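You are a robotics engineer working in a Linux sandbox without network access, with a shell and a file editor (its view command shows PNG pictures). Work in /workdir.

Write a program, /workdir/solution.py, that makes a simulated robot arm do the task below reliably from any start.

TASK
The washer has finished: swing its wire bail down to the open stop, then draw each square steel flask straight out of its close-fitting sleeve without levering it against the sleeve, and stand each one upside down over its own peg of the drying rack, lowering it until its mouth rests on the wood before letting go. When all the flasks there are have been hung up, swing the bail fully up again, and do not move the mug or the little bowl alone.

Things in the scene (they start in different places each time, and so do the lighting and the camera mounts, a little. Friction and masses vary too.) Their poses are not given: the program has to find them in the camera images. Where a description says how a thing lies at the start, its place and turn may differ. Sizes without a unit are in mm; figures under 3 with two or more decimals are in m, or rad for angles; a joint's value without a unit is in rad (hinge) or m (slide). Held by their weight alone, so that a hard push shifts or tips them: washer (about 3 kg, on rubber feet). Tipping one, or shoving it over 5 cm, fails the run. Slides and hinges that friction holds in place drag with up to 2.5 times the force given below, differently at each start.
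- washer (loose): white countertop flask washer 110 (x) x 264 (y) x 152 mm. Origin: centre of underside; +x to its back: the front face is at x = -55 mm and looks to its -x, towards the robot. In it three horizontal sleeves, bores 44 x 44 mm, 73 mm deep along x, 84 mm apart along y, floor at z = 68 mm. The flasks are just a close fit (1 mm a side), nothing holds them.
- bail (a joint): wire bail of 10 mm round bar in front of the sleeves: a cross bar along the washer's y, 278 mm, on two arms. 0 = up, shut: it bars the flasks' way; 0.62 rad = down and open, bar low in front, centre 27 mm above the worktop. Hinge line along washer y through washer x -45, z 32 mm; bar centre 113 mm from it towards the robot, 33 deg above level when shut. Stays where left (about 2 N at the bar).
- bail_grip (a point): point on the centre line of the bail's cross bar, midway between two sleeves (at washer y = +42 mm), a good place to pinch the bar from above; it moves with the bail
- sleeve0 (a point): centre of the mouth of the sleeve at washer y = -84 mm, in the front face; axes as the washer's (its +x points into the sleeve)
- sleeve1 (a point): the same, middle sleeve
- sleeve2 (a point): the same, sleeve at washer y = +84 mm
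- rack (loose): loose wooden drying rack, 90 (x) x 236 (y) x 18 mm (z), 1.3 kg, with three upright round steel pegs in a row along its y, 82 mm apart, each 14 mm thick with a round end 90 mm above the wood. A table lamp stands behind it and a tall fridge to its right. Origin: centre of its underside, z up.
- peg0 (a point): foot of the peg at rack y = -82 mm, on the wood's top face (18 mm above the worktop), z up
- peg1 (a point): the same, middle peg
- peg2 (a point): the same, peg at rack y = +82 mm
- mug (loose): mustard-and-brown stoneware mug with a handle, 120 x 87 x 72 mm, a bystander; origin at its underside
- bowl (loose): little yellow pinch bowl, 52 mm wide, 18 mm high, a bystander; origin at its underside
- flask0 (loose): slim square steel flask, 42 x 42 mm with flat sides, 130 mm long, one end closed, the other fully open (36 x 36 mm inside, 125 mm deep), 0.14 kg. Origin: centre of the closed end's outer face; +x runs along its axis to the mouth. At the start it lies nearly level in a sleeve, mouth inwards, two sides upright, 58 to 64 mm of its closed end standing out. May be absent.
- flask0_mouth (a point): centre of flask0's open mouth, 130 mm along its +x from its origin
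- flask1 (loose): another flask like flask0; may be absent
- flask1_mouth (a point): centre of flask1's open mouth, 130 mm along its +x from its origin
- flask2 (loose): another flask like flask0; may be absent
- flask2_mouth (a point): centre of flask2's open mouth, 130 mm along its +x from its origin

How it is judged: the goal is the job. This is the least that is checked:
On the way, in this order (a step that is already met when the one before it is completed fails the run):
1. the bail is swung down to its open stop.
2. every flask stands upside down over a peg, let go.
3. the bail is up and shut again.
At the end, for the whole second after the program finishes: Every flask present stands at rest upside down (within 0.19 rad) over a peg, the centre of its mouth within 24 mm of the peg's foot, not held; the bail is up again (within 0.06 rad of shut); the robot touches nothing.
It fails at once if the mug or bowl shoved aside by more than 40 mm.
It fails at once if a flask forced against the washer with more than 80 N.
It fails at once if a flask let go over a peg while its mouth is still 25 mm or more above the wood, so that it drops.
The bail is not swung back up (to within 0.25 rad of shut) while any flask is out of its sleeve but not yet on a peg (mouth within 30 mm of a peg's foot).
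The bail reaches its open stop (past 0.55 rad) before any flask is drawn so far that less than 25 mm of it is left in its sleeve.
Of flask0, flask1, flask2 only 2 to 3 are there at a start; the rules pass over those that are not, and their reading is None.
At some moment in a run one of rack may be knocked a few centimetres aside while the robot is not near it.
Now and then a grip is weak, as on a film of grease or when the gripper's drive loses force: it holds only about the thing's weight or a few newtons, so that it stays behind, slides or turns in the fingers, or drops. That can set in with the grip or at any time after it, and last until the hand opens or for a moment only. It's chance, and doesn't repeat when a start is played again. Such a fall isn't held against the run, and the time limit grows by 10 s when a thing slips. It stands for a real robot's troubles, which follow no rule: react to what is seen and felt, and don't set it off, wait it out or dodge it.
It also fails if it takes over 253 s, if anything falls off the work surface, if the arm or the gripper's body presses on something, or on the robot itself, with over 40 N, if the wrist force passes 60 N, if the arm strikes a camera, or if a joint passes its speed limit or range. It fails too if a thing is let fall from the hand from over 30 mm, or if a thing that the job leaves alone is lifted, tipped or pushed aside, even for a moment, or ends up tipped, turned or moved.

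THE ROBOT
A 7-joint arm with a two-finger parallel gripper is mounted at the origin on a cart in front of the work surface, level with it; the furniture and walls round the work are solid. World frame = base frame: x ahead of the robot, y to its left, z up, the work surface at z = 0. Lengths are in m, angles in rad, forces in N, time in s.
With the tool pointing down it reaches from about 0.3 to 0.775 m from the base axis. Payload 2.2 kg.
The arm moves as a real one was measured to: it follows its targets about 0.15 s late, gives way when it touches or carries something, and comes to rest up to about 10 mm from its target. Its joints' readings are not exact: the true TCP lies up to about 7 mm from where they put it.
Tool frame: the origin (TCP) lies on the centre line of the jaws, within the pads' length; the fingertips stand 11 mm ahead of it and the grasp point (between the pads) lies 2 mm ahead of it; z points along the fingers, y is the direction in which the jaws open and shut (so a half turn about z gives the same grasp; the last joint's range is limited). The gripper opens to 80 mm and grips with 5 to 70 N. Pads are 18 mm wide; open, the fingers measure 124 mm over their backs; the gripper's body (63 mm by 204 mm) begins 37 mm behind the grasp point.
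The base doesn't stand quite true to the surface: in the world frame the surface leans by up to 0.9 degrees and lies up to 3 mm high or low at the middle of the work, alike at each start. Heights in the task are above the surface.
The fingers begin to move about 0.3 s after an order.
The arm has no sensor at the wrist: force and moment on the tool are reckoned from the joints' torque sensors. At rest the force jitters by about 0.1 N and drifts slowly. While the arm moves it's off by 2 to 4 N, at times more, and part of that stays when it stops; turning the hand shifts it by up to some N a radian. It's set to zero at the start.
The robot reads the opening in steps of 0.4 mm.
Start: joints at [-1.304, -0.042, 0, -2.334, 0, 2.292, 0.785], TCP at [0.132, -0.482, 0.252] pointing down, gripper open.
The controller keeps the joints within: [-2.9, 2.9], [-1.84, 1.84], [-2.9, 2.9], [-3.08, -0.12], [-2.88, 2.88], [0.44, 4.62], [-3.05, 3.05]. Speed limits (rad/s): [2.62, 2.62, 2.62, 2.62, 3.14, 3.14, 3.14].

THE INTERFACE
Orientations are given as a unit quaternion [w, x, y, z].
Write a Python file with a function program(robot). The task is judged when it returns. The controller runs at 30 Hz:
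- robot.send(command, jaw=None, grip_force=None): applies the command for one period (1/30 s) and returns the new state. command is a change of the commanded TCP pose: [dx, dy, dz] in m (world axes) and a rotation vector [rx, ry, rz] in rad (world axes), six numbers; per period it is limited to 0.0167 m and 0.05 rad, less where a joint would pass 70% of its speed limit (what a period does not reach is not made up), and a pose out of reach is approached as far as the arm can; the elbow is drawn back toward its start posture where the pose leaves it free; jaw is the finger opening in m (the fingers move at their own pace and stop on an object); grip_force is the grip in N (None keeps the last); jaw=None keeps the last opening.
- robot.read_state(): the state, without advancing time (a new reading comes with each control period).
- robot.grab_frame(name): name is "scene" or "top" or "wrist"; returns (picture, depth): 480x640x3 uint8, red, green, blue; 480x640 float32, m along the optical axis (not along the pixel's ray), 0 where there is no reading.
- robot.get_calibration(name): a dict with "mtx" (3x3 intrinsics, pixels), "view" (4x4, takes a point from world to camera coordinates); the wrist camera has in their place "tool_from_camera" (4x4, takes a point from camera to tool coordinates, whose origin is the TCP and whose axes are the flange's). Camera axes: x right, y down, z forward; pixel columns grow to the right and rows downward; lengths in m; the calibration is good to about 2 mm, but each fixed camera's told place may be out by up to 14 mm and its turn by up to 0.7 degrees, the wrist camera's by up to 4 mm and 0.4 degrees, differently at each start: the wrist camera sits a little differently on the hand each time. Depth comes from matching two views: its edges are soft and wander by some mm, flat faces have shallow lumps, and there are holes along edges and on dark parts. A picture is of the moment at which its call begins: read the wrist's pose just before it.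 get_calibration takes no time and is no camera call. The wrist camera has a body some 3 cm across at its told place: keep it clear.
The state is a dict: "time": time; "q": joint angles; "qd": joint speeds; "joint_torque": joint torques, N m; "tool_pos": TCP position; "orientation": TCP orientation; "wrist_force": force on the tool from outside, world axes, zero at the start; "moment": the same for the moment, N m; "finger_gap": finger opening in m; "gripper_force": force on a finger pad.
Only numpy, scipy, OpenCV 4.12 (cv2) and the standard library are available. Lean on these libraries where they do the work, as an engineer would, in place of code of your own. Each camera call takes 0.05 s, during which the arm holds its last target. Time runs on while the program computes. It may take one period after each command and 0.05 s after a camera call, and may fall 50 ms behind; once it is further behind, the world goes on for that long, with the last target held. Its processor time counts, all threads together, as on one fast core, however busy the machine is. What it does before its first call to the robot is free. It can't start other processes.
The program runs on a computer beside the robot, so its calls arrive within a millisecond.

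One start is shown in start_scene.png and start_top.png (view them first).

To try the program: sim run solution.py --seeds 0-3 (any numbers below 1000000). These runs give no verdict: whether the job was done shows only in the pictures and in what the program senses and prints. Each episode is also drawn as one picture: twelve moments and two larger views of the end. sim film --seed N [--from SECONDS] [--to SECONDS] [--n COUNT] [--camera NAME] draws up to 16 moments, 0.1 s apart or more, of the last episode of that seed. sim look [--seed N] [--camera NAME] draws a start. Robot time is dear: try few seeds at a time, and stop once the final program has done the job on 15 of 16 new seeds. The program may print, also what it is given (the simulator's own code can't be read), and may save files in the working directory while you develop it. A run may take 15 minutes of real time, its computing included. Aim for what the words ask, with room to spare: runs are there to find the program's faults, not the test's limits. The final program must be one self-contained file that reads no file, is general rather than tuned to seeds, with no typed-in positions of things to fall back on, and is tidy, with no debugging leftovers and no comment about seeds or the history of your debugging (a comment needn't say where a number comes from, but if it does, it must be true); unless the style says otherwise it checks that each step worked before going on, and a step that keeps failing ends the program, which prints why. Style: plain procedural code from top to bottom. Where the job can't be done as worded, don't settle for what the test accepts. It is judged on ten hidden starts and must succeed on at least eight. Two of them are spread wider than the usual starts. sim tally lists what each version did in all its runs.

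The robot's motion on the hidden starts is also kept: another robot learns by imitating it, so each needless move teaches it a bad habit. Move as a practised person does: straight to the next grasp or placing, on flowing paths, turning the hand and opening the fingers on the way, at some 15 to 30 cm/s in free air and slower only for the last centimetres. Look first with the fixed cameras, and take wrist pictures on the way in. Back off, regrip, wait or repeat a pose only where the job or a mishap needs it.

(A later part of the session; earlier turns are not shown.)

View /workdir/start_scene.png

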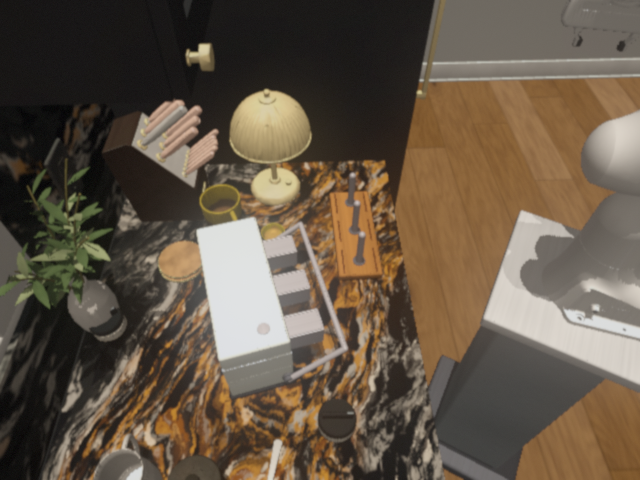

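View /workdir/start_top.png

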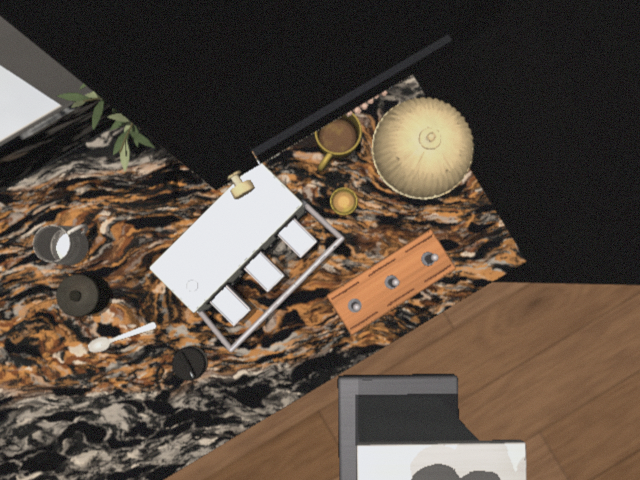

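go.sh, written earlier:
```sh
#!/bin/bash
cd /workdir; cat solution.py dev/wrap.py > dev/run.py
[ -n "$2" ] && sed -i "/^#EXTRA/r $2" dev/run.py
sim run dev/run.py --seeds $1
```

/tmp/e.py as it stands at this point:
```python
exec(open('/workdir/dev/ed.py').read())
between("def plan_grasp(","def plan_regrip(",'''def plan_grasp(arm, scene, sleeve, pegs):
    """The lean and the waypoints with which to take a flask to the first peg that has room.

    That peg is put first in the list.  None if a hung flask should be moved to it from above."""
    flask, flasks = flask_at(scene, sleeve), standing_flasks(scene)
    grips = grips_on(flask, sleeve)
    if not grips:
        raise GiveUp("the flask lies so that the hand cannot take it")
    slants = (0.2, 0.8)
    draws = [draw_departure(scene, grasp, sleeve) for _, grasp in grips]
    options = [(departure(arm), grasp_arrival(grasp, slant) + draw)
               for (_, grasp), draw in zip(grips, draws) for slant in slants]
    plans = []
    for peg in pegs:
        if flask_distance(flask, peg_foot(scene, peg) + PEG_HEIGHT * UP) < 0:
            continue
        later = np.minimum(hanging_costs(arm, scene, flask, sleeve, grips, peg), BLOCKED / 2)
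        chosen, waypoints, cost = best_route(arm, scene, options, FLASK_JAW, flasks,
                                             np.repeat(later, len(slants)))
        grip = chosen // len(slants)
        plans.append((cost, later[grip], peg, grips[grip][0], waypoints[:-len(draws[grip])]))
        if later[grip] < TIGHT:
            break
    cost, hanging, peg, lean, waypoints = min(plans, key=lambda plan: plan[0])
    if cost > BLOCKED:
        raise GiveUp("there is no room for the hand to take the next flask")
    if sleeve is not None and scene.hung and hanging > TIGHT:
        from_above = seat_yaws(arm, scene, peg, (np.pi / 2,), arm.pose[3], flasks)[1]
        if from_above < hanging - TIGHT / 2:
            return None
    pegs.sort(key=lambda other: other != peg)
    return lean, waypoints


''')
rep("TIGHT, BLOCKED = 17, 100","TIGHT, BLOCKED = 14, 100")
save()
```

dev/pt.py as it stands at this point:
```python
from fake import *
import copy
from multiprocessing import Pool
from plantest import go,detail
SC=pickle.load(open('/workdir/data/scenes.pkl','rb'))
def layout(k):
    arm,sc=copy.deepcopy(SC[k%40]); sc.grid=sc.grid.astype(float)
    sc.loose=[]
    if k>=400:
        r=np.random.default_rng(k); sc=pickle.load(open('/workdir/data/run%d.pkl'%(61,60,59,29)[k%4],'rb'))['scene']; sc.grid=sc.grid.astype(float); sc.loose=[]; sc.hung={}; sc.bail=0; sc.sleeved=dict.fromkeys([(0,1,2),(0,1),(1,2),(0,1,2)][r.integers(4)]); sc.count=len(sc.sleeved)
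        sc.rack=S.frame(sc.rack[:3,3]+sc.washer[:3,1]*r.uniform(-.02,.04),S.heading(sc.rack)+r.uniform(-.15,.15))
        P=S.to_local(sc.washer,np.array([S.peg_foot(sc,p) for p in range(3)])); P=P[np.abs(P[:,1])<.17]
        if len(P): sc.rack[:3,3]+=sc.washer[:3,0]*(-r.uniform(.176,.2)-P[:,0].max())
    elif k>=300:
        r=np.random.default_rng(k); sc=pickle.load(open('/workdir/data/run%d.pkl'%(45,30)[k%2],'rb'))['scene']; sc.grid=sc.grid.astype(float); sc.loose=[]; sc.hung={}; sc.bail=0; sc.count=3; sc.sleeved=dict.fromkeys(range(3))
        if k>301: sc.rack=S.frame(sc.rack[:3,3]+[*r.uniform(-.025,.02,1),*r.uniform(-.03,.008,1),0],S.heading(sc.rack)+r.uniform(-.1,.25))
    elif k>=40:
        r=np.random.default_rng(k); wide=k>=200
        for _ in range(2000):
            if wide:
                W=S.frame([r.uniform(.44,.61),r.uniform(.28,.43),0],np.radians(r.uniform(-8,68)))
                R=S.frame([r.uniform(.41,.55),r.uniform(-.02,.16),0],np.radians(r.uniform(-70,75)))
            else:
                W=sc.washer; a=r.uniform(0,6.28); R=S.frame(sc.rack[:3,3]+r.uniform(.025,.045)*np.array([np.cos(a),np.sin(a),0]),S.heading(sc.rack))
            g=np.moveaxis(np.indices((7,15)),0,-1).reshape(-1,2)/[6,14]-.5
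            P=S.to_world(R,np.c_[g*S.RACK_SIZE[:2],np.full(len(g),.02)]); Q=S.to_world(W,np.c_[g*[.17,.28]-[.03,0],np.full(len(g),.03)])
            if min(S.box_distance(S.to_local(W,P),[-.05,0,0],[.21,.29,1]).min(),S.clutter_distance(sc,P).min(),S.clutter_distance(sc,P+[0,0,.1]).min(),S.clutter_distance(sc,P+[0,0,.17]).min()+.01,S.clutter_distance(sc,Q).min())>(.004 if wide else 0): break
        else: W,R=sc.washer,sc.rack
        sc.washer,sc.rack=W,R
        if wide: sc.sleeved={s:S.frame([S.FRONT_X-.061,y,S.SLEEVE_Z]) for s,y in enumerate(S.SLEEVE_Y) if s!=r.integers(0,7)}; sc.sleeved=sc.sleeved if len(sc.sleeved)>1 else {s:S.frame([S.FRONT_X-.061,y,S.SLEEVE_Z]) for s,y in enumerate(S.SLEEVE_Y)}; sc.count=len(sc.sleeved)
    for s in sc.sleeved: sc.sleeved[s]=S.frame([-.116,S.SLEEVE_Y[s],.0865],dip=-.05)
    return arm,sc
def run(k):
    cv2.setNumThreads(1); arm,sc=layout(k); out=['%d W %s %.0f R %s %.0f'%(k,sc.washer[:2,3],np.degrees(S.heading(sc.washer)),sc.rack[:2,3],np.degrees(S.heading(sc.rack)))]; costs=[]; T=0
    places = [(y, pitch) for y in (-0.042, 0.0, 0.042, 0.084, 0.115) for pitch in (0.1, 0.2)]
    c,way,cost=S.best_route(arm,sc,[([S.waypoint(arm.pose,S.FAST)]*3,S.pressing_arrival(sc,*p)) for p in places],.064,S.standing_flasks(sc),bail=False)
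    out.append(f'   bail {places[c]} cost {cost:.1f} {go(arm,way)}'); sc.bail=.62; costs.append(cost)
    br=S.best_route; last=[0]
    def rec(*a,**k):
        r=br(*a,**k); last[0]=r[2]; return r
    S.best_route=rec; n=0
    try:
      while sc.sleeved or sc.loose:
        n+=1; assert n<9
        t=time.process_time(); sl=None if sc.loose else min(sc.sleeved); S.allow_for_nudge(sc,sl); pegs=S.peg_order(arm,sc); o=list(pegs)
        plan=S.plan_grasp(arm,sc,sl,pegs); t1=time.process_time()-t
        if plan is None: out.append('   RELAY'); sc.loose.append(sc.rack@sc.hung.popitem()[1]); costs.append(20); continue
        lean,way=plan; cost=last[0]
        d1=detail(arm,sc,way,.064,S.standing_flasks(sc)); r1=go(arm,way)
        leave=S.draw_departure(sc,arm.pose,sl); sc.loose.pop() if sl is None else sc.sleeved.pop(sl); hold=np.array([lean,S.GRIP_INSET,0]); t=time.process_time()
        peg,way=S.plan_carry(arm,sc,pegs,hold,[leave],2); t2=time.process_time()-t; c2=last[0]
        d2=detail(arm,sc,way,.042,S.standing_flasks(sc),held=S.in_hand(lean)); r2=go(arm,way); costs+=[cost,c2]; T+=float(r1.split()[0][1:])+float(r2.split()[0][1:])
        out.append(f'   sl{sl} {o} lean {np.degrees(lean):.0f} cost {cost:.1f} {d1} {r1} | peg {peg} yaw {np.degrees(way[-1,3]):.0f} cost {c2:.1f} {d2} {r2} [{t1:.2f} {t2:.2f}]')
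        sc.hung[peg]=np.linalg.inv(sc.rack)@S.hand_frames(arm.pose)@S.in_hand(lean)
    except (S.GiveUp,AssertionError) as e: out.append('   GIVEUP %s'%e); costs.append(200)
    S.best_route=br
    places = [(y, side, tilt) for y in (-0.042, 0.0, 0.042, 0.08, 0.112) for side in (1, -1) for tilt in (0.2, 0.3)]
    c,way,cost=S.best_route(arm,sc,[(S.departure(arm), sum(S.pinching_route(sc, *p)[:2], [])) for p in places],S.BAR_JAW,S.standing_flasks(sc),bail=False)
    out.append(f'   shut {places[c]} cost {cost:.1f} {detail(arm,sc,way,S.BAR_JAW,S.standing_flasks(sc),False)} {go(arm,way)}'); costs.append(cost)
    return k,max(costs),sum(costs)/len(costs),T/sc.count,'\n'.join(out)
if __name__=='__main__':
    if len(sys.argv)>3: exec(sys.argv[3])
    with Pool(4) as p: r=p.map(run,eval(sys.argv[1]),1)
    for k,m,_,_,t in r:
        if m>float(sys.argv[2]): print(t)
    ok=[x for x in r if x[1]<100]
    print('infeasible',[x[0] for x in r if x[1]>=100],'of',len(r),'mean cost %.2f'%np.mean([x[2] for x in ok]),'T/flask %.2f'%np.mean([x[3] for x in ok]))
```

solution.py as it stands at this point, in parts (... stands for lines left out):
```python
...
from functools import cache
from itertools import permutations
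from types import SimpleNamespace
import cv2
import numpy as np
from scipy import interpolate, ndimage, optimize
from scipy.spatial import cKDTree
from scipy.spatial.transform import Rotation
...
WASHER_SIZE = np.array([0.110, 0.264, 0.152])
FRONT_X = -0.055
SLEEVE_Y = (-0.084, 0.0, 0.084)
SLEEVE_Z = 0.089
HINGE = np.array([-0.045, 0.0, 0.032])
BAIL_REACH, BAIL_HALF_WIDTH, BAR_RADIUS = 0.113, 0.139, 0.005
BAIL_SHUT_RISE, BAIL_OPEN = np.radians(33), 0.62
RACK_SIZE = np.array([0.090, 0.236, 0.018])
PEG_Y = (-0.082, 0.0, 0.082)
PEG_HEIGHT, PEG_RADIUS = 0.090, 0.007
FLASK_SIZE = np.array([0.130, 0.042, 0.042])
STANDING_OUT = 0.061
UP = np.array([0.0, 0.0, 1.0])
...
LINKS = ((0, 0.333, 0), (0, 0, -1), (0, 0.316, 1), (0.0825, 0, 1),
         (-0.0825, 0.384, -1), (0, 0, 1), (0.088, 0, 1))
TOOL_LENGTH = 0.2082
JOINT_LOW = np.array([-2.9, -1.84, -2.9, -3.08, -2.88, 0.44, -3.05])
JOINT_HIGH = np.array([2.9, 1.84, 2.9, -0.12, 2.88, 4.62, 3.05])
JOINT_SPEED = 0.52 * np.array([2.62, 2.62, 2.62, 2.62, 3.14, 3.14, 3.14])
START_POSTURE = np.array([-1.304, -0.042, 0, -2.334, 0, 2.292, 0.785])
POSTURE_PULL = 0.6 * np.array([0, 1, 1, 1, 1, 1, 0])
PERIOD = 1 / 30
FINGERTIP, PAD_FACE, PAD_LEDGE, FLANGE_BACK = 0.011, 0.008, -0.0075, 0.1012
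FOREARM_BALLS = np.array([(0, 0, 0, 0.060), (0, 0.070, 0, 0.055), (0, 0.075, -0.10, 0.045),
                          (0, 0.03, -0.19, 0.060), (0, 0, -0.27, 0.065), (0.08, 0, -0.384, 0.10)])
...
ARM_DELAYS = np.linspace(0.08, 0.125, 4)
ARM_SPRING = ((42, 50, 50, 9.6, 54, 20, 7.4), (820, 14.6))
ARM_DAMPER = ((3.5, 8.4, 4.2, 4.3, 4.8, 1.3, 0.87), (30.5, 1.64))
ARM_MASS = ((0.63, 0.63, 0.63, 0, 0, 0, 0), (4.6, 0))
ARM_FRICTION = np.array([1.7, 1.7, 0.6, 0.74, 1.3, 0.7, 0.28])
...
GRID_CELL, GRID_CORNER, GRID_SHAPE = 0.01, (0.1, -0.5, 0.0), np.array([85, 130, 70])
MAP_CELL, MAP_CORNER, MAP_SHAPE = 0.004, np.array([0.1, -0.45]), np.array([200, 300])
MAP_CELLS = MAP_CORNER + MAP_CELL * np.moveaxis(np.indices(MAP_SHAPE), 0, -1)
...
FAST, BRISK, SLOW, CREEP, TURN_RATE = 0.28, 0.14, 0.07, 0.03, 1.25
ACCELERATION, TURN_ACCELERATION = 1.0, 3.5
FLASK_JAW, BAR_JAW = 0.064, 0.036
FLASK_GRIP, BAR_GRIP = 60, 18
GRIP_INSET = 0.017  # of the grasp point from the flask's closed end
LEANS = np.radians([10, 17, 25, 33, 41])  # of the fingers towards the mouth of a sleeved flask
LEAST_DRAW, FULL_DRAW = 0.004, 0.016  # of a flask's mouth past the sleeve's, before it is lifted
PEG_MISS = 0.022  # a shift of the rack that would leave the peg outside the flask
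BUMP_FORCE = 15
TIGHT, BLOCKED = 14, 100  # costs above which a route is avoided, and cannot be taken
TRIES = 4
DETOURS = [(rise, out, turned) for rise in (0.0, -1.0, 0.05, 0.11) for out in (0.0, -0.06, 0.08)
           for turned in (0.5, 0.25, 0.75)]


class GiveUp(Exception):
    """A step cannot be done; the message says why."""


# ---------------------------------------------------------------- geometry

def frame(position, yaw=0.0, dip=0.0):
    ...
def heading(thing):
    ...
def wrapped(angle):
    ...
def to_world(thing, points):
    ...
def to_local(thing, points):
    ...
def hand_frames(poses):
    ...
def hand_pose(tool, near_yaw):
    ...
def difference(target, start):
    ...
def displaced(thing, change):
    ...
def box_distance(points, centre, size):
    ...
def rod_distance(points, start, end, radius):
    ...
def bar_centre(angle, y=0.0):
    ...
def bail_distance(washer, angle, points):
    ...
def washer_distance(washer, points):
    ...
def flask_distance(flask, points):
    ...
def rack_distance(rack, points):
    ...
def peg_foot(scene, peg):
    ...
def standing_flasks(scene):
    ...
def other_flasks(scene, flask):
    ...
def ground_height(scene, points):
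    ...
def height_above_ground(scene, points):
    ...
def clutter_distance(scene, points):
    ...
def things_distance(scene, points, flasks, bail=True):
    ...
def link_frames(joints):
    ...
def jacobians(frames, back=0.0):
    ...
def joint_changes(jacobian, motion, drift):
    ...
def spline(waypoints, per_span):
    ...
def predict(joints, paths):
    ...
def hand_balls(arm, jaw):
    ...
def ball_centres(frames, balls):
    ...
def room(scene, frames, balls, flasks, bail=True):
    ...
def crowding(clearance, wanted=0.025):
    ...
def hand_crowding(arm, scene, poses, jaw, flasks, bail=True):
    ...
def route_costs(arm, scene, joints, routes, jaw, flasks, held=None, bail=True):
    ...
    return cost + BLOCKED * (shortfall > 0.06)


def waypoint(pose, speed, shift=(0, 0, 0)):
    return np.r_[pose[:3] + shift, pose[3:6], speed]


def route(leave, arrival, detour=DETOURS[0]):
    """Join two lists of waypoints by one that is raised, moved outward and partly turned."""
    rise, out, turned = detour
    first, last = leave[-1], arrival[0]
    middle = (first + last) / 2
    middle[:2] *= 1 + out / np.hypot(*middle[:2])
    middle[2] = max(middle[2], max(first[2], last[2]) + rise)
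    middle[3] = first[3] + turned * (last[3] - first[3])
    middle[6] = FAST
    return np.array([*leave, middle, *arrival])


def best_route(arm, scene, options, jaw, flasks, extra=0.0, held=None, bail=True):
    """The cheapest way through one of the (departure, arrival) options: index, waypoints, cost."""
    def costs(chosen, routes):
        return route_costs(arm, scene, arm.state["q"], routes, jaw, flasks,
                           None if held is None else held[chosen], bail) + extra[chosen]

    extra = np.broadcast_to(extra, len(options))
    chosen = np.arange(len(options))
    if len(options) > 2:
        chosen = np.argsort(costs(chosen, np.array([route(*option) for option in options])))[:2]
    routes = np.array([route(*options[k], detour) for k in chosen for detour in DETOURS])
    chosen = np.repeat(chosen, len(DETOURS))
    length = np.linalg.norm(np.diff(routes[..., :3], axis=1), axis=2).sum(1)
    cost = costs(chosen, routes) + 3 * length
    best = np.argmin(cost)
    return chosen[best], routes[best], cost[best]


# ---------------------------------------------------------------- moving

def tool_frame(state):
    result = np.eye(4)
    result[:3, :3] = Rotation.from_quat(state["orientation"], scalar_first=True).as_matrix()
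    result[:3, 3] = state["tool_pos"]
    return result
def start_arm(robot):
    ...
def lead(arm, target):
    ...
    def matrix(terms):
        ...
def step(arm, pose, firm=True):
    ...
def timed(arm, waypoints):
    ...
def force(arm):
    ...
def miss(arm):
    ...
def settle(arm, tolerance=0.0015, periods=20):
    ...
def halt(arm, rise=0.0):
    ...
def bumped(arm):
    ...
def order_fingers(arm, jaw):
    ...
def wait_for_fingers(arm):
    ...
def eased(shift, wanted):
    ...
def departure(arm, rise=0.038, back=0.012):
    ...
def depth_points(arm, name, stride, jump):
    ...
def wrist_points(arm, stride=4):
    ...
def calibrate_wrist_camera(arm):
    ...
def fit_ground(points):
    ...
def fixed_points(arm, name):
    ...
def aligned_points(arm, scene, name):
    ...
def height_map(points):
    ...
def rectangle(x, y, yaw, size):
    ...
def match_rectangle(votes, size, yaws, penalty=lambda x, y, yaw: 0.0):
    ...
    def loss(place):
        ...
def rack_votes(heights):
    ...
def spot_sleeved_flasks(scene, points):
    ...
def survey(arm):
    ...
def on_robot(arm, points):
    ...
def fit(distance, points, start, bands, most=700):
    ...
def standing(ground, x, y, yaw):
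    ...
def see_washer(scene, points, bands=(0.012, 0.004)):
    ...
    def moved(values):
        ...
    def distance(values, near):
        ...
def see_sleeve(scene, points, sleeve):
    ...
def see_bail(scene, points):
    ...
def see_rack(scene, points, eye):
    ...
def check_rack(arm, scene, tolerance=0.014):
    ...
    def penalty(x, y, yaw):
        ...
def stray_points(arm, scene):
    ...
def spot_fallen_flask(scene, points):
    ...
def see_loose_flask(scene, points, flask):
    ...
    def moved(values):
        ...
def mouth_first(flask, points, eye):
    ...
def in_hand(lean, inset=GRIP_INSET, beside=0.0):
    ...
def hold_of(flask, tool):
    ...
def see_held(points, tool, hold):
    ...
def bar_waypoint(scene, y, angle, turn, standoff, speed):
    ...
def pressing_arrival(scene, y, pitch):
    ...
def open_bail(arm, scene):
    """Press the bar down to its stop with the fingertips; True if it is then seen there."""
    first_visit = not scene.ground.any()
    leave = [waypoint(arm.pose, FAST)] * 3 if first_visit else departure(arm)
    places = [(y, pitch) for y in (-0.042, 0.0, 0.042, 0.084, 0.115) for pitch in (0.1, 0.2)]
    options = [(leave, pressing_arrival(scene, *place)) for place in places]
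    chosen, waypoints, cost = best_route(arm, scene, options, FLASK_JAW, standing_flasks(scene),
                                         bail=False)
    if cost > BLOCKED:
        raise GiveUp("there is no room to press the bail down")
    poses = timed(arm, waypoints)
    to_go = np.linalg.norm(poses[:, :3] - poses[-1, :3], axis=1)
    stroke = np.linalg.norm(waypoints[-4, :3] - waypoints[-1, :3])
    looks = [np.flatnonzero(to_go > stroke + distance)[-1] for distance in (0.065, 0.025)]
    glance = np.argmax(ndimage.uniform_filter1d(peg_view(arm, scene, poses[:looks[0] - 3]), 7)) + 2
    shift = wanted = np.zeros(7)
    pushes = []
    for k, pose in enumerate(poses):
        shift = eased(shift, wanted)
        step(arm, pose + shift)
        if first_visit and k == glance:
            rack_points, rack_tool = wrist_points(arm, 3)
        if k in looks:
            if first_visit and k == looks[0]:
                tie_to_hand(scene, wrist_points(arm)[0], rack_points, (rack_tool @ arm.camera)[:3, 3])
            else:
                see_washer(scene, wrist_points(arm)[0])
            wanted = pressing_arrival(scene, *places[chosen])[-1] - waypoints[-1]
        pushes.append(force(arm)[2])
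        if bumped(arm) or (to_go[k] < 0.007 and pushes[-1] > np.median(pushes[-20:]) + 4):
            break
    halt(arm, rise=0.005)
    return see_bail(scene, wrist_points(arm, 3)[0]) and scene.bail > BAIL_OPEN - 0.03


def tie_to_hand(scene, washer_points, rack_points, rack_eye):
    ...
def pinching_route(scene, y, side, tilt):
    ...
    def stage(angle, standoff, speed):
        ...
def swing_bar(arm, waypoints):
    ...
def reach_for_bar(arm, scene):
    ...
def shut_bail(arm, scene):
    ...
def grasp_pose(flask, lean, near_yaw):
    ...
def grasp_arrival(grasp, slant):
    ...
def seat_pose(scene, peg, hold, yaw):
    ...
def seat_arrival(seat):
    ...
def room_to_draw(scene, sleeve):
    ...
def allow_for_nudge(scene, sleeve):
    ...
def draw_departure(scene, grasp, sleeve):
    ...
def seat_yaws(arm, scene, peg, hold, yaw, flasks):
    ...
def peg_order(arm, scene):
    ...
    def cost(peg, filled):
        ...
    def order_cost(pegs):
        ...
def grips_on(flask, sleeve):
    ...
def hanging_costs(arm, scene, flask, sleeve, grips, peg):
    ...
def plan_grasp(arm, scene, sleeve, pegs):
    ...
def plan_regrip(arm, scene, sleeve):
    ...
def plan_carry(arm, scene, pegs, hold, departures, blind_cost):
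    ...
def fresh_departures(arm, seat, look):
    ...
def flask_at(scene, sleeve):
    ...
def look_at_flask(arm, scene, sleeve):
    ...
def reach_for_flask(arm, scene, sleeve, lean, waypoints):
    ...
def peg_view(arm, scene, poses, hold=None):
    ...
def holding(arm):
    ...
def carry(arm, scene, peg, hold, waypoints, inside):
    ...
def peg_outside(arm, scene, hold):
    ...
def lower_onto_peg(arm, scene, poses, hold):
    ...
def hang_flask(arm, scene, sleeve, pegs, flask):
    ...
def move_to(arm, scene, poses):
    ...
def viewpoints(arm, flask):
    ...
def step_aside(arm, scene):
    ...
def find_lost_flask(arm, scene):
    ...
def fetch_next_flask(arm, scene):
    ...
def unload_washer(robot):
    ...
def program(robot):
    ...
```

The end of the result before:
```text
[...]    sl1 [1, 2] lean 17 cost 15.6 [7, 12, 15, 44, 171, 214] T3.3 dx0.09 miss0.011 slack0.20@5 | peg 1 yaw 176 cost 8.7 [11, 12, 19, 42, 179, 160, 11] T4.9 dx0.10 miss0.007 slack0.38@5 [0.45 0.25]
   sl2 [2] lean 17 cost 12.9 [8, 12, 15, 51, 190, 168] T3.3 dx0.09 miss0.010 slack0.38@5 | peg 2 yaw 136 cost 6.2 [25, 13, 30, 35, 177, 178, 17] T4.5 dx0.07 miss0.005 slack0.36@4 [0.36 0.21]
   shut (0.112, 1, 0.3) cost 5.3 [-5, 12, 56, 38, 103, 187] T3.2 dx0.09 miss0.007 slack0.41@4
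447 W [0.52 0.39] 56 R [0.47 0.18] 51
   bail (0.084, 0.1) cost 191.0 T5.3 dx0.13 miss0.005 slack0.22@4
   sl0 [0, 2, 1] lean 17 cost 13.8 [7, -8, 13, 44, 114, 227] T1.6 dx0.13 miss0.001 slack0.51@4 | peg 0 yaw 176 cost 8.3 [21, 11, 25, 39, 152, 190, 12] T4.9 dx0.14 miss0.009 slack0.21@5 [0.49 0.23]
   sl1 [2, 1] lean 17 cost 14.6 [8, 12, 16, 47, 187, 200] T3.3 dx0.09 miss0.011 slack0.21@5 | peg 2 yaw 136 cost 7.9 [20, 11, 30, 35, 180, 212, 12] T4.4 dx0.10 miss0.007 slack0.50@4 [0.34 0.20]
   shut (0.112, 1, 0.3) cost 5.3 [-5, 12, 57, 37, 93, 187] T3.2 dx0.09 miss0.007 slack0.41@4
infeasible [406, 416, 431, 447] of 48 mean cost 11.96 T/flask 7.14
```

```bash
cd /workdir/dev; export OMP_NUM_THREADS=1; cat > t24.py <<'E'
from pt import *
def f(k):
    arm,sc=layout(k); P=S.to_local(sc.washer,np.array([S.peg_foot(sc,p) for p in range(3)])); r=[]
    for ys,ps in (((-0.042, 0.0, 0.042, 0.084, 0.115),(.1,.2)),((-0.042, 0.0, 0.042, 0.084, 0.115,.15),(.1,.2)),((-0.042, 0.0, 0.042, 0.084, 0.115,.15),(0,.1,.2))):
        places=[(y,p) for y in ys for p in ps]
        c,way,cost=S.best_route(arm,sc,[([S.waypoint(arm.pose,S.FAST)]*3,S.pressing_arrival(sc,*p)) for p in places],.064,S.standing_flasks(sc),bail=False)
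        r.append((places[c],round(float(cost))))
    return k,np.round(P[1:,:2]*1e3).tolist(),r
with Pool(4) as p:
    for k,P,r in p.map(f,list(range(400,448))+list(range(40))):
        if r[0][1]>14 or r[0][0]!=r[2][0]: print(k,P,r)
E
python t24.py
```

```text
400 [[-191.0, -81.0], [-196.0, 1.0]] [((0.115, 0.1), 56), ((0.115, 0.1), 56), ((0.15, 0), 14)]
402 [[-185.0, -160.0], [-184.0, -78.0]] [((0.042, 0.2), 11), ((0.042, 0.2), 11), ((0.042, 0.1), 12)]
403 [[-207.0, -65.0], [-197.0, 16.0]] [((-0.042, 0.1), 30), ((-0.042, 0.1), 30), ((-0.042, 0), 15)]
404 [[-200.0, -90.0], [-189.0, -9.0]] [((0.115, 0.1), 13), ((0.115, 0.1), 13), ((0.15, 0), 13)]
407 [[-188.0, -106.0], [-196.0, -25.0]] [((0.084, 0.1), 83), ((0.084, 0.1), 83), ((0.042, 0), 62)]
408 [[-190.0, -105.0], [-176.0, -24.0]] [((0.115, 0.1), 10), ((0.115, 0.1), 10), ((0.15, 0), 12)]
412 [[-193.0, -87.0], [-179.0, -7.0]] [((0.115, 0.2), 13), ((0.15, 0.1), 10), ((0.15, 0), 13)]
415 [[-193.0, -78.0], [-198.0, 4.0]] [((0.084, 0.1), 28), ((0.084, 0.1), 28), ((0.115, 0), 14)]
416 [[-202.0, -88.0], [-190.0, -7.0]] [((0.115, 0.1), 115), ((0.115, 0.1), 115), ((0.15, 0), 14)]
417 [[-238.0, -133.0], [-186.0, -70.0]] [((0.042, 0.2), 14), ((0.042, 0.2), 14), ((0.15, 0), 13)]
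418 [[-185.0, -153.0], [-183.0, -71.0]] [((0.042, 0.2), 13), ((0.042, 0.2), 13), ((0.042, 0.1), 14)]
419 [[-185.0, -75.0], [-180.0, 7.0]] [((0.115, 0.2), 16), ((0.15, 0.2), 9), ((0.15, 0), 14)]
420 [[-192.0, -61.0], [-198.0, 21.0]] [((0.042, 0.1), 54), ((0.042, 0.1), 54), ((0.15, 0), 13)]
422 [[-179.0, -171.0], [-182.0, -89.0]] [((0.042, 0.2), 10), ((0.042, 0.2), 10), ((0.042, 0.1), 11)]
423 [[-189.0, -89.0], [-196.0, -7.0]] [((0.042, 0.1), 67), ((0.042, 0.1), 67), ((0.042, 0), 62)]
424 [[-207.0, -102.0], [-195.0, -21.0]] [((0.115, 0.1), 10), ((0.115, 0.1), 10), ((0.15, 0), 12)]
427 [[-195.0, -64.0], [-198.0, 18.0]] [((0.042, 0.1), 44), ((0.042, 0.1), 44), ((0.042, 0), 15)]
428 [[-187.0, -82.0], [-184.0, 0.0]] [((0.115, 0.2), 11), ((0.15, 0.1), 10), ((0.15, 0), 12)]
431 [[-192.0, -71.0], [-189.0, 11.0]] [((-0.042, 0.1), 215), ((-0.042, 0.1), 215), ((0.042, 0), 36)]
432 [[-210.0, -82.0], [-194.0, -2.0]] [((0.115, 0.1), 84), ((0.115, 0.1), 84), ((0.15, 0), 13)]
434 [[-192.0, -172.0], [-188.0, -90.0]] [((0.042, 0.2), 10), ((0.042, 0.2), 10), ((0.042, 0.1), 12)]
435 [[-199.0, -97.0], [-188.0, -16.0]] [((0.115, 0.1), 13), ((0.115, 0.1), 13), ((0.042, 0), 117)]
436 [[-213.0, -92.0], [-198.0, -11.0]] [((0.042, 0.1), 17), ((0.042, 0.1), 17), ((0.15, 0), 13)]
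437 [[-258.0, -111.0], [-198.0, -55.0]] [((0.042, 0.1), 17), ((0.042, 0.1), 17), ((0.15, 0), 14)]
439 [[-191.0, -88.0], [-197.0, -7.0]] [((0.042, 0.1), 47), ((0.042, 0.1), 47), ((0.115, 0), 13)]
440 [[-205.0, -114.0], [-196.0, -32.0]] [((-0.042, 0.1), 42), ((-0.042, 0.1), 42), ((0.15, 0), 14)]
442 [[-188.0, -164.0], [-183.0, -82.0]] [((0.042, 0.2), 10), ((0.042, 0.2), 10), ((0.042, 0.1), 11)]
443 [[-196.0, -95.0], [-196.0, -13.0]] [((0.042, 0.1), 33), ((0.042, 0.1), 33), ((0.042, 0.1), 33)]
444 [[-197.0, -111.0], [-196.0, -29.0]] [((0.084, 0.1), 19), ((0.084, 0.1), 19), ((0.15, 0), 13)]
446 [[-178.0, -168.0], [-180.0, -86.0]] [((0.042, 0.2), 10), ((0.042, 0.2), 10), ((0.042, 0.1), 12)]
447 [[-199.0, -81.0], [-193.0, 1.0]] [((0.084, 0.1), 191), ((0.084, 0.1), 191), ((0.115, 0), 15)]
```

```bash
cd /workdir/dev; export OMP_NUM_THREADS=1; cat > t25.py <<'E'
from pt import *
for k in (416,447,435,443,407):
    arm,sc=layout(k); P=S.to_local(sc.washer,np.array([S.peg_foot(sc,p) for p in range(3)])); print(k,np.round(P[:,:2]*1e3).tolist())
    for place in [(.115,.1),(.15,.1),(.15,0),(.115,0),(.042,0),(.042,-.05)]:
        way=S.route([S.waypoint(arm.pose,S.FAST)]*3,S.pressing_arrival(sc,*place)); path=S.spline(way,8)[8::2]; T=S.hand_frames(path); out=[]
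        for b in S.hand_balls(arm,.064):
            r=S.room(sc,T,b,S.standing_flasks(sc),False); i=np.argmin(r); C=S.ball_centres(T[i],b)
            d={'clut':S.clutter_distance(sc,C),'rack':S.rack_distance(sc.rack,C),'wash':S.washer_distance(sc.washer,C),'fl':np.min([S.flask_distance(f,C) for f in S.standing_flasks(sc)],0),'gr':S.height_above_ground(sc,C)}
            out.append('%.0f@%d/%d %s'%(r[i]*1e3,i,len(T),min(d,key=lambda n:(d[n]-b[:,3]).min())))
        print('  ',place,out)
E
python t25.py
```

```text
416 [[-215.0, -169.0], [-202.0, -88.0], [-190.0, -7.0]]
   (0.115, 0.1) ['15@18/29 fl', '15@25/29 fl', '-6@28/29 fl', '34@28/29 fl']
   (0.15, 0.1) ['16@18/29 fl', '15@25/29 fl', '11@23/29 wash', '44@28/29 fl']
   (0.15, 0) ['14@18/29 fl', '8@25/29 fl', '1@23/29 wash', '36@28/29 fl']
   (0.115, 0) ['14@18/29 fl', '8@25/29 fl', '-13@28/29 fl', '25@28/29 fl']
   (0.042, 0) ['10@28/29 rack', '-4@28/29 rack', '-4@28/29 fl', '27@28/29 fl']
   (0.042, -0.05) ['10@28/29 rack', '-0@28/29 rack', '-9@22/29 wash', '24@28/29 fl']
447 [[-206.0, -163.0], [-199.0, -81.0], [-193.0, 1.0]]
   (0.115, 0.1) ['28@28/29 gr', '9@28/29 rack', '11@24/29 wash', '49@28/29 rack']
   (0.15, 0.1) ['28@28/29 gr', '36@25/29 fl', '13@24/29 wash', '71@28/29 wash']
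   (0.15, 0) ['28@28/29 gr', '32@25/29 fl', '3@23/29 wash', '57@28/29 wash']
   (0.115, 0) ['28@28/29 gr', '9@25/29 fl', '-1@23/29 wash', '45@28/29 fl']
   (0.042, 0) ['10@28/29 rack', '-2@28/29 rack', '-4@28/29 fl', '28@28/29 fl']
   (0.042, -0.05) ['10@28/29 rack', '1@28/29 rack', '-6@28/29 fl', '24@28/29 fl']
435 [[-211.0, -179.0], [-199.0, -97.0], [-188.0, -16.0]]
   (0.115, 0.1) ['16@18/29 fl', '15@25/29 fl', '0@28/29 fl', '34@28/29 fl']
   (0.15, 0.1) ['16@18/29 fl', '15@25/29 fl', '12@24/29 wash', '45@28/29 fl']
   (0.15, 0) ['14@18/29 fl', '9@25/29 fl', '2@24/29 wash', '36@28/29 fl']
   (0.115, 0) ['14@18/29 fl', '9@25/29 fl', '-7@28/29 fl', '26@28/29 fl']
   (0.042, 0) ['10@28/29 rack', '-5@27/29 rack', '-3@24/29 wash', '28@28/29 fl']
   (0.042, -0.05) ['10@28/29 rack', '-2@27/29 rack', '-9@23/29 wash', '24@28/29 fl']
443 [[-195.0, -177.0], [-196.0, -95.0], [-196.0, -13.0]]
   (0.115, 0.1) ['16@18/29 fl', '15@25/29 fl', '-4@28/29 fl', '34@28/29 fl']
   (0.15, 0.1) ['16@18/29 fl', '15@25/29 fl', '14@24/29 wash', '45@28/29 fl']
   (0.15, 0) ['14@18/29 fl', '9@25/29 fl', '4@23/29 wash', '36@28/29 fl']
   (0.115, 0) ['14@18/29 fl', '9@25/29 fl', '-11@28/29 fl', '26@28/29 fl']
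   (0.042, 0) ['10@28/29 rack', '3@27/29 rack', '-3@28/29 fl', '28@28/29 fl']
   (0.042, -0.05) ['10@28/29 rack', '5@25/29 fl', '-6@22/29 wash', '24@28/29 fl']
407 [[-180.0, -188.0], [-188.0, -106.0], [-196.0, -25.0]]
   (0.115, 0.1) ['16@18/29 fl', '15@25/29 fl', '-4@28/29 fl', '34@28/29 fl']
   (0.15, 0.1) ['16@18/29 fl', '15@25/29 fl', '13@24/29 wash', '45@28/29 fl']
   (0.15, 0) ['14@18/29 fl', '9@25/29 fl', '3@23/29 wash', '36@28/29 fl']
   (0.115, 0) ['14@18/29 fl', '9@25/29 fl', '-12@28/29 fl', '26@28/29 fl']
   (0.042, 0) ['9@28/29 rack', '1@28/29 rack', '-4@28/29 fl', '28@28/29 fl']
   (0.042, -0.05) ['9@28/29 rack', '4@28/29 rack', '-6@28/29 fl', '24@28/29 fl']
```

```bash
cd /workdir/dev; export OMP_NUM_THREADS=1; cat > t26.py <<'E'
from pt import *
for k in (416,447,435,443,407,3,14):
    arm,sc=layout(k); print(k)
    for place in [(.042,.2),(.115,.1),(.115,.2),(.15,.2),(.15,.1),(.15,0)]:
        way=S.route([S.waypoint(arm.pose,S.FAST)]*3,S.pressing_arrival(sc,*place))[None]; paths=S.spline(way,8); fl=S.standing_flasks(sc)
        track,sec,dex,short=S.predict(arm.state['q'],paths)
        fa=S.link_frames(track[:,::3].reshape(-1,7))[:,4].reshape(1,-1,4,4)
        print('  ',place,'total %.1f sec %.1f hand %.1f forearm %.0f col %.0f slack %.2f dex %.2f short %.3f'%(S.route_costs(arm,sc,arm.state['q'],way,.064,fl,bail=False)[0],sec.sum(),S.hand_crowding(arm,sc,paths[:,8::2],.064,fl,False)[0],1e3*S.room(sc,fa,S.FOREARM_BALLS,fl).min(),1e3*S.rod_distance(S.ball_centres(fa,S.FOREARM_BALLS[:2]),0*S.UP,.33*S.UP,.13).min(),np.minimum(track-S.JOINT_LOW,S.JOINT_HIGH-track)[:,3:].min(),dex[0],short[0]))
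E
python t26.py
```

```text
416
   (0.042, 0.2) total 415.4 sec 5.2 hand 407.4 forearm 103 col 83 slack 0.04 dex 0.12 short 0.006
   (0.115, 0.1) total 167.5 sec 5.3 hand 106.7 forearm 121 col 73 slack 0.01 dex 0.13 short 0.009
   (0.115, 0.2) total 391.3 sec 5.3 hand 4.3 forearm 119 col 70 slack 0.00 dex 0.10 short 0.060
   (0.15, 0.2) total 387.2 sec 5.4 hand 0.1 forearm 129 col 71 slack 0.00 dex 0.09 short 0.100
   (0.15, 0.1) total 288.8 sec 5.4 hand 1.6 forearm 126 col 70 slack 0.00 dex 0.12 short 0.048
   (0.15, 0) total 14.6 sec 5.4 hand 5.2 forearm 122 col 78 slack 0.01 dex 0.13 short 0.010
447
   (0.042, 0.2) total 415.3 sec 5.2 hand 406.6 forearm 108 col 78 slack 0.02 dex 0.13 short 0.006
   (0.115, 0.1) total 289.7 sec 5.3 hand 2.6 forearm 130 col 70 slack 0.00 dex 0.13 short 0.040
   (0.115, 0.2) total 389.0 sec 5.3 hand 1.9 forearm 135 col 71 slack 0.00 dex 0.10 short 0.092
   (0.15, 0.2) total 387.1 sec 5.3 hand 0.0 forearm 136 col 71 slack 0.00 dex 0.09 short 0.139
   (0.15, 0.1) total 388.0 sec 5.4 hand 0.9 forearm 130 col 71 slack 0.00 dex 0.12 short 0.086
   (0.15, 0) total 290.3 sec 5.4 hand 3.2 forearm 124 col 70 slack 0.00 dex 0.12 short 0.040
435
   (0.042, 0.2) total 414.6 sec 5.2 hand 406.0 forearm 118 col 78 slack 0.02 dex 0.13 short 0.006
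   (0.115, 0.1) total 291.3 sec 5.3 hand 4.2 forearm 130 col 70 slack 0.00 dex 0.13 short 0.040
   (0.115, 0.2) total 389.2 sec 5.3 hand 2.1 forearm 135 col 71 slack 0.00 dex 0.10 short 0.092
   (0.15, 0.2) total 387.1 sec 5.3 hand 0.0 forearm 136 col 71 slack 0.00 dex 0.09 short 0.139
   (0.15, 0.1) total 388.4 sec 5.4 hand 1.3 forearm 130 col 71 slack 0.00 dex 0.12 short 0.086
   (0.15, 0) total 291.9 sec 5.4 hand 4.7 forearm 124 col 70 slack 0.00 dex 0.12 short 0.040
443
   (0.042, 0.2) total 180.9 sec 5.2 hand 172.2 forearm 113 col 78 slack 0.02 dex 0.13 short 0.006
   (0.115, 0.1) total 347.3 sec 5.3 hand 60.2 forearm 130 col 70 slack 0.00 dex 0.13 short 0.040
   (0.115, 0.2) total 390.5 sec 5.3 hand 3.4 forearm 135 col 71 slack 0.00 dex 0.10 short 0.092
   (0.15, 0.2) total 387.1 sec 5.3 hand 0.0 forearm 136 col 71 slack 0.00 dex 0.09 short 0.139
   (0.15, 0.1) total 388.2 sec 5.4 hand 1.0 forearm 130 col 71 slack 0.00 dex 0.12 short 0.086
   (0.15, 0) total 291.4 sec 5.4 hand 4.2 forearm 124 col 70 slack 0.00 dex 0.12 short 0.040
407
   (0.042, 0.2) total 415.4 sec 5.2 hand 406.7 forearm 119 col 78 slack 0.02 dex 0.13 short 0.006
   (0.115, 0.1) total 344.1 sec 5.3 hand 57.0 forearm 130 col 70 slack 0.00 dex 0.13 short 0.040
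   (0.115, 0.2) total 390.4 sec 5.3 hand 3.4 forearm 135 col 71 slack 0.00 dex 0.10 short 0.092
   (0.15, 0.2) total 387.1 sec 5.3 hand 0.0 forearm 136 col 71 slack 0.00 dex 0.09 short 0.139
   (0.15, 0.1) total 388.3 sec 5.4 hand 1.1 forearm 130 col 71 slack 0.00 dex 0.12 short 0.086
   (0.15, 0) total 291.7 sec 5.4 hand 4.5 forearm 124 col 70 slack 0.00 dex 0.12 short 0.040
3
   (0.042, 0.2) total 9.9 sec 5.3 hand 1.8 forearm 135 col 85 slack 0.04 dex 0.12 short 0.008
   (0.115, 0.1) total 38.4 sec 5.5 hand 29.1 forearm 127 col 80 slack 0.01 dex 0.13 short 0.011
   (0.115, 0.2) total 290.3 sec 5.4 hand 3.1 forearm 130 col 70 slack 0.00 dex 0.11 short 0.048
   (0.15, 0.2) total 388.3 sec 5.5 hand 1.0 forearm 126 col 70 slack 0.00 dex 0.10 short 0.083
   (0.15, 0.1) total 289.0 sec 5.6 hand 1.7 forearm 125 col 71 slack 0.00 dex 0.12 short 0.034
   (0.15, 0) total 13.4 sec 5.6 hand 4.5 forearm 122 col 88 slack 0.03 dex 0.13 short 0.012
14
   (0.042, 0.2) total 388.5 sec 5.1 hand 1.5 forearm 136 col 70 slack 0.00 dex 0.07 short 0.092
   (0.115, 0.1) total 402.2 sec 5.2 hand 15.2 forearm 128 col 71 slack 0.00 dex 0.08 short 0.128
   (0.115, 0.2) total 391.1 sec 5.2 hand 2.8 forearm 132 col 70 slack 0.00 dex 0.05 short 0.185
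   (0.15, 0.2) total 389.4 sec 5.3 hand 0.0 forearm 119 col 70 slack 0.00 dex 0.04 short 0.217
   (0.15, 0.1) total 387.9 sec 5.3 hand 0.8 forearm 125 col 70 slack 0.00 dex 0.08 short 0.164
   (0.15, 0) total 390.8 sec 5.3 hand 3.7 forearm 122 col 71 slack 0.00 dex 0.11 short 0.114
```

```bash
cd /workdir && python - <<'E'
exec(open('/workdir/dev/ed.py').read())
between('def best_route','# ---------------------------------------------------------------- moving','''def best_route(arm, scene, options, jaw, flasks, extra=0.0, held=None, bail=True):
    """The cheapest way through one of the (departure, arrival) options: index, waypoints, cost.

    All options are tried by a plain and a wide detour, and the best two by every detour."""
    def costs(chosen, detours):
        routes = np.array([[route(*options[k], detour) for detour in detours] for k in chosen])
        which = np.repeat(chosen, len(detours))
        cost = route_costs(arm, scene, arm.state["q"], np.concatenate(routes), jaw, flasks,
                           None if held is None else held[which], bail) + extra[which]
        length = np.linalg.norm(np.diff(routes[..., :3], axis=2), axis=3).sum(2)
        return routes, cost.reshape(length.shape) + 3 * length

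    extra = np.broadcast_to(extra, len(options))
    chosen = np.argsort(costs(np.arange(len(options)), [PLAIN_DETOUR, WIDE_DETOUR])[1].min(1))[:2]
    routes, cost = costs(chosen, DETOURS)
    best = np.unravel_index(np.argmin(cost), cost.shape)
    return chosen[best[0]], routes[best], cost[best]


''')
rep('detour=DETOURS[0]','detour=PLAIN_DETOUR')
rep('''           for turned in (0.5, 0.25, 0.75)]
''','''           for turned in (0.5, 0.25, 0.75)]
PLAIN_DETOUR, WIDE_DETOUR = (0.0, 0.0, 0.5), (0.05, 0.08, 0.5)
''')
rep('(-0.042, 0.0, 0.042, 0.084, 0.115) for pitch','(-0.042, 0.0, 0.042, 0.084, 0.115, 0.145) for pitch')
save()
E
cd dev; export OMP_NUM_THREADS=1; sed -i 's/(-0.042, 0.0, 0.042, 0.084, 0.115) for pitch/(-0.042, 0.0, 0.042, 0.084, 0.115, 0.145) for pitch/' pt.py
python pt.py "range(400,448)" 0 > o1.txt; grep -E "bail" o1.txt | cut -c1-40 | sort | uniq -c | sort -k6 -n | tail -12; tail -1 o1.txt;  python pt.py "range(0,40)" 0 > o2.txt; grep -E "bail" o2.txt | cut -c1-22 | sort | uniq -c; tail -1 o2.txt;  python pt.py "range(200,324)" 200 | tail -1; python pt.py "range(40,120)" 200 | tail -1
```

```text
      1    bail (0.084, 0.2) cost 9.6 T5.2 dx0.0
      2    bail (0.145, 0.2) cost 9.6 T5.6 dx0.1
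      1    bail (0.042, 0.2) cost 9.7 T5.1 dx0.0
      3    bail (0.145, 0.2) cost 9.7 T5.6 dx0.1
      1    bail (0.042, 0.2) cost 9.8 T5.1 dx0.0
      2    bail (0.042, 0.2) cost 10.1 T5.1 dx0.
      1    bail (0.042, 0.2) cost 10.2 T5.1 dx0.
      1    bail (0.042, 0.2) cost 10.3 T5.1 dx0.
      1    bail (0.042, 0.2) cost 10.4 T5.1 dx0.
      2    bail (0.042, 0.2) cost 10.5 T5.1 dx0.
      1    bail (0.042, 0.2) cost 10.8 T5.1 dx0.
      1    bail (0.145, 0.1) cost 10.9 T5.3 dx0.
infeasible [406] of 48 mean cost 10.20 T/flask 7.22
     16    bail (-0.042, 0.2) 
      6    bail (0.0, 0.2) cos
      1    bail (0.042, 0.1) c
      2    bail (0.042, 0.2) c
      4    bail (0.084, 0.2) c
      1    bail (0.145, 0.1) c
     10    bail (0.145, 0.2) c
infeasible [] of 40 mean cost 9.31 T/flask 7.18
infeasible [225, 238, 255, 272, 278, 287] of 124 mean cost 9.69 T/flask 7.56
infeasible [] of 80 mean cost 9.19 T/flask 7.01
```

```bash
cd /workdir && python - <<'E'
exec(open('/workdir/dev/ed.py').read())
rep('''    chosen, waypoints, cost = best_route(arm, scene, options, FLASK_JAW, standing_flasks(scene),
                                         bail=False)
    if cost > BLOCKED:
        raise GiveUp("there is no room to press''','''    off_centre = [30 * max(abs(y) - 0.042, 0) for y, _ in places]
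    chosen, waypoints, cost = best_route(arm, scene, options, FLASK_JAW, standing_flasks(scene),
                                         off_centre, bail=False)
    if cost > BLOCKED:
        raise GiveUp("there is no room to press''')
save()
E
cd dev; export OMP_NUM_THREADS=1; sed -i 's/for p in places\],.064,S.standing_flasks(sc),bail=False)/for p in places],.064,S.standing_flasks(sc),[30*max(abs(y)-.042,0) for y,_ in places],bail=False)/' pt.py
python pt.py "range(0,40)" 0 > o2.txt; grep -E "bail" o2.txt | cut -c1-22 | sort | uniq -c; tail -1 o2.txt; cd ..; cat > dev/endhook.py <<'E'
_pa = pressing_arrival
def pressing_arrival(scene, y, pitch): return _pa(scene, 0.145, pitch)
E
dev/go.sh 206,12,3 dev/endhook.py | tail -22; for n in 63 64 65; do grep -E "survey|bail|see_washer" data/run$n.txt | head -8; done
```

```text
      4    bail (-0.042, 0.1) 
     24    bail (-0.042, 0.2) 
      1    bail (0.0, 0.1) cos
      6    bail (0.0, 0.2) cos
      1    bail (0.042, 0.1) c
      4    bail (0.042, 0.2) c
infeasible [] of 40 mean cost 9.34 T/flask 7.12
seed 206: ran (36.53 s, 1.69 s of it while the program computed)
  peaks (forces smoothed over 0.04 s; joint_speed as a share of its limit): {'wrist_N': 13.01, 'joint_speed': 0.56}
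  printed:
    the grip on the flask has failed
    2 flasks hung up and the bail shut
    log 65
seed 12: ran (39.04 s, 1.74 s of it while the program computed)
  peaks (forces smoothed over 0.04 s; joint_speed as a share of its limit): {'wrist_N': 13.57, 'joint_speed': 0.55}
  printed:
    the peg is not as planned
    the peg is not as planned
    2 flasks hung up and the bail shut
    log 63
seed 3: ran (44.26 s, 1.86 s of it while the program computed)
  peaks (forces smoothed over 0.04 s; joint_speed as a share of its limit): {'wrist_N': 11.21, 'joint_speed': 0.56}
  printed:
    3 flasks hung up and the bail shut
    log 64
seed 3 drawn, picture: /workdir/pics/film_115_3.png
seed 12 drawn, picture: /workdir/pics/film_115_12.png
seed 206 drawn, picture: /workdir/pics/film_115_206.png
3 run
  0.0-  0.0 w  2 survey [564ms] W 566.8 380.8 0.0 y40.89 R 473.1 102.6 0.0 y-8.38 [0, 2]
  4.5-  4.5 w 10 see_washer [39ms] True 570.2 377.7 3.4 y41.08
  4.8-  4.8 w 11 see_washer [20ms] True 570.1 377.1 3.3 y41.02
  6.5-  6.5 w 14 see_bail [0ms] True 0.620
  0.0-  6.5 w 14 open_bail [960ms] True
  8.4-  8.4 w 18 see_washer [28ms] True 569.6 375.3 3.4 y41.23
 24.1- 24.1 w 51 see_washer [24ms] True 569.3 377.5 3.6 y40.96
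 33.1- 33.1 w 70 see_washer [18ms] True 568.9 377.2 3.2 y41.12
  0.0-  0.0 w  5 survey [661ms] W 565.8 361.0 0.0 y36.11 R 507.0 21.1 0.0 y40.58 [0, 1, 2]
  4.5-  4.5 w 12 see_washer [36ms] True 569.0 366.5 3.8 y35.68
  4.8-  4.8 w 13 see_washer [23ms] True 568.8 366.9 3.6 y35.86
  6.6-  6.6 w 16 see_bail [2ms] True 0.620
  0.0-  6.6 w 16 open_bail [973ms] True
  8.6-  8.6 w 20 see_washer [27ms] True 568.0 365.1 3.4 y36.27
 19.7- 19.7 w 41 see_washer [20ms] True 568.4 366.3 3.9 y36.09
 29.3- 29.3 w 60 see_washer [20ms] True 567.9 367.7 3.6 y36.01
  0.0-  0.0 w  2 survey [631ms] W 538.6 340.5 0.0 y41.59 R 457.5 136.8 0.0 y30.49 [1, 2]
  4.3-  4.3 w 10 see_washer [36ms] True 550.8 344.4 4.0 y42.13
  4.7-  4.7 w 12 see_washer [20ms] True 551.0 344.3 3.7 y42.25
  6.4-  6.4 w 15 see_bail [4ms] True 0.620
  0.0-  6.4 w 15 open_bail [967ms] True
  8.1-  8.1 w 19 see_washer [35ms] True 550.3 342.2 3.1 y42.28
 19.1- 19.1 w 42 see_washer [23ms] True 550.9 343.4 3.8 y42.15
 30.6- 30.6 w 81 see_washer [16ms] True 551.2 343.2 3.7 y42.06
```

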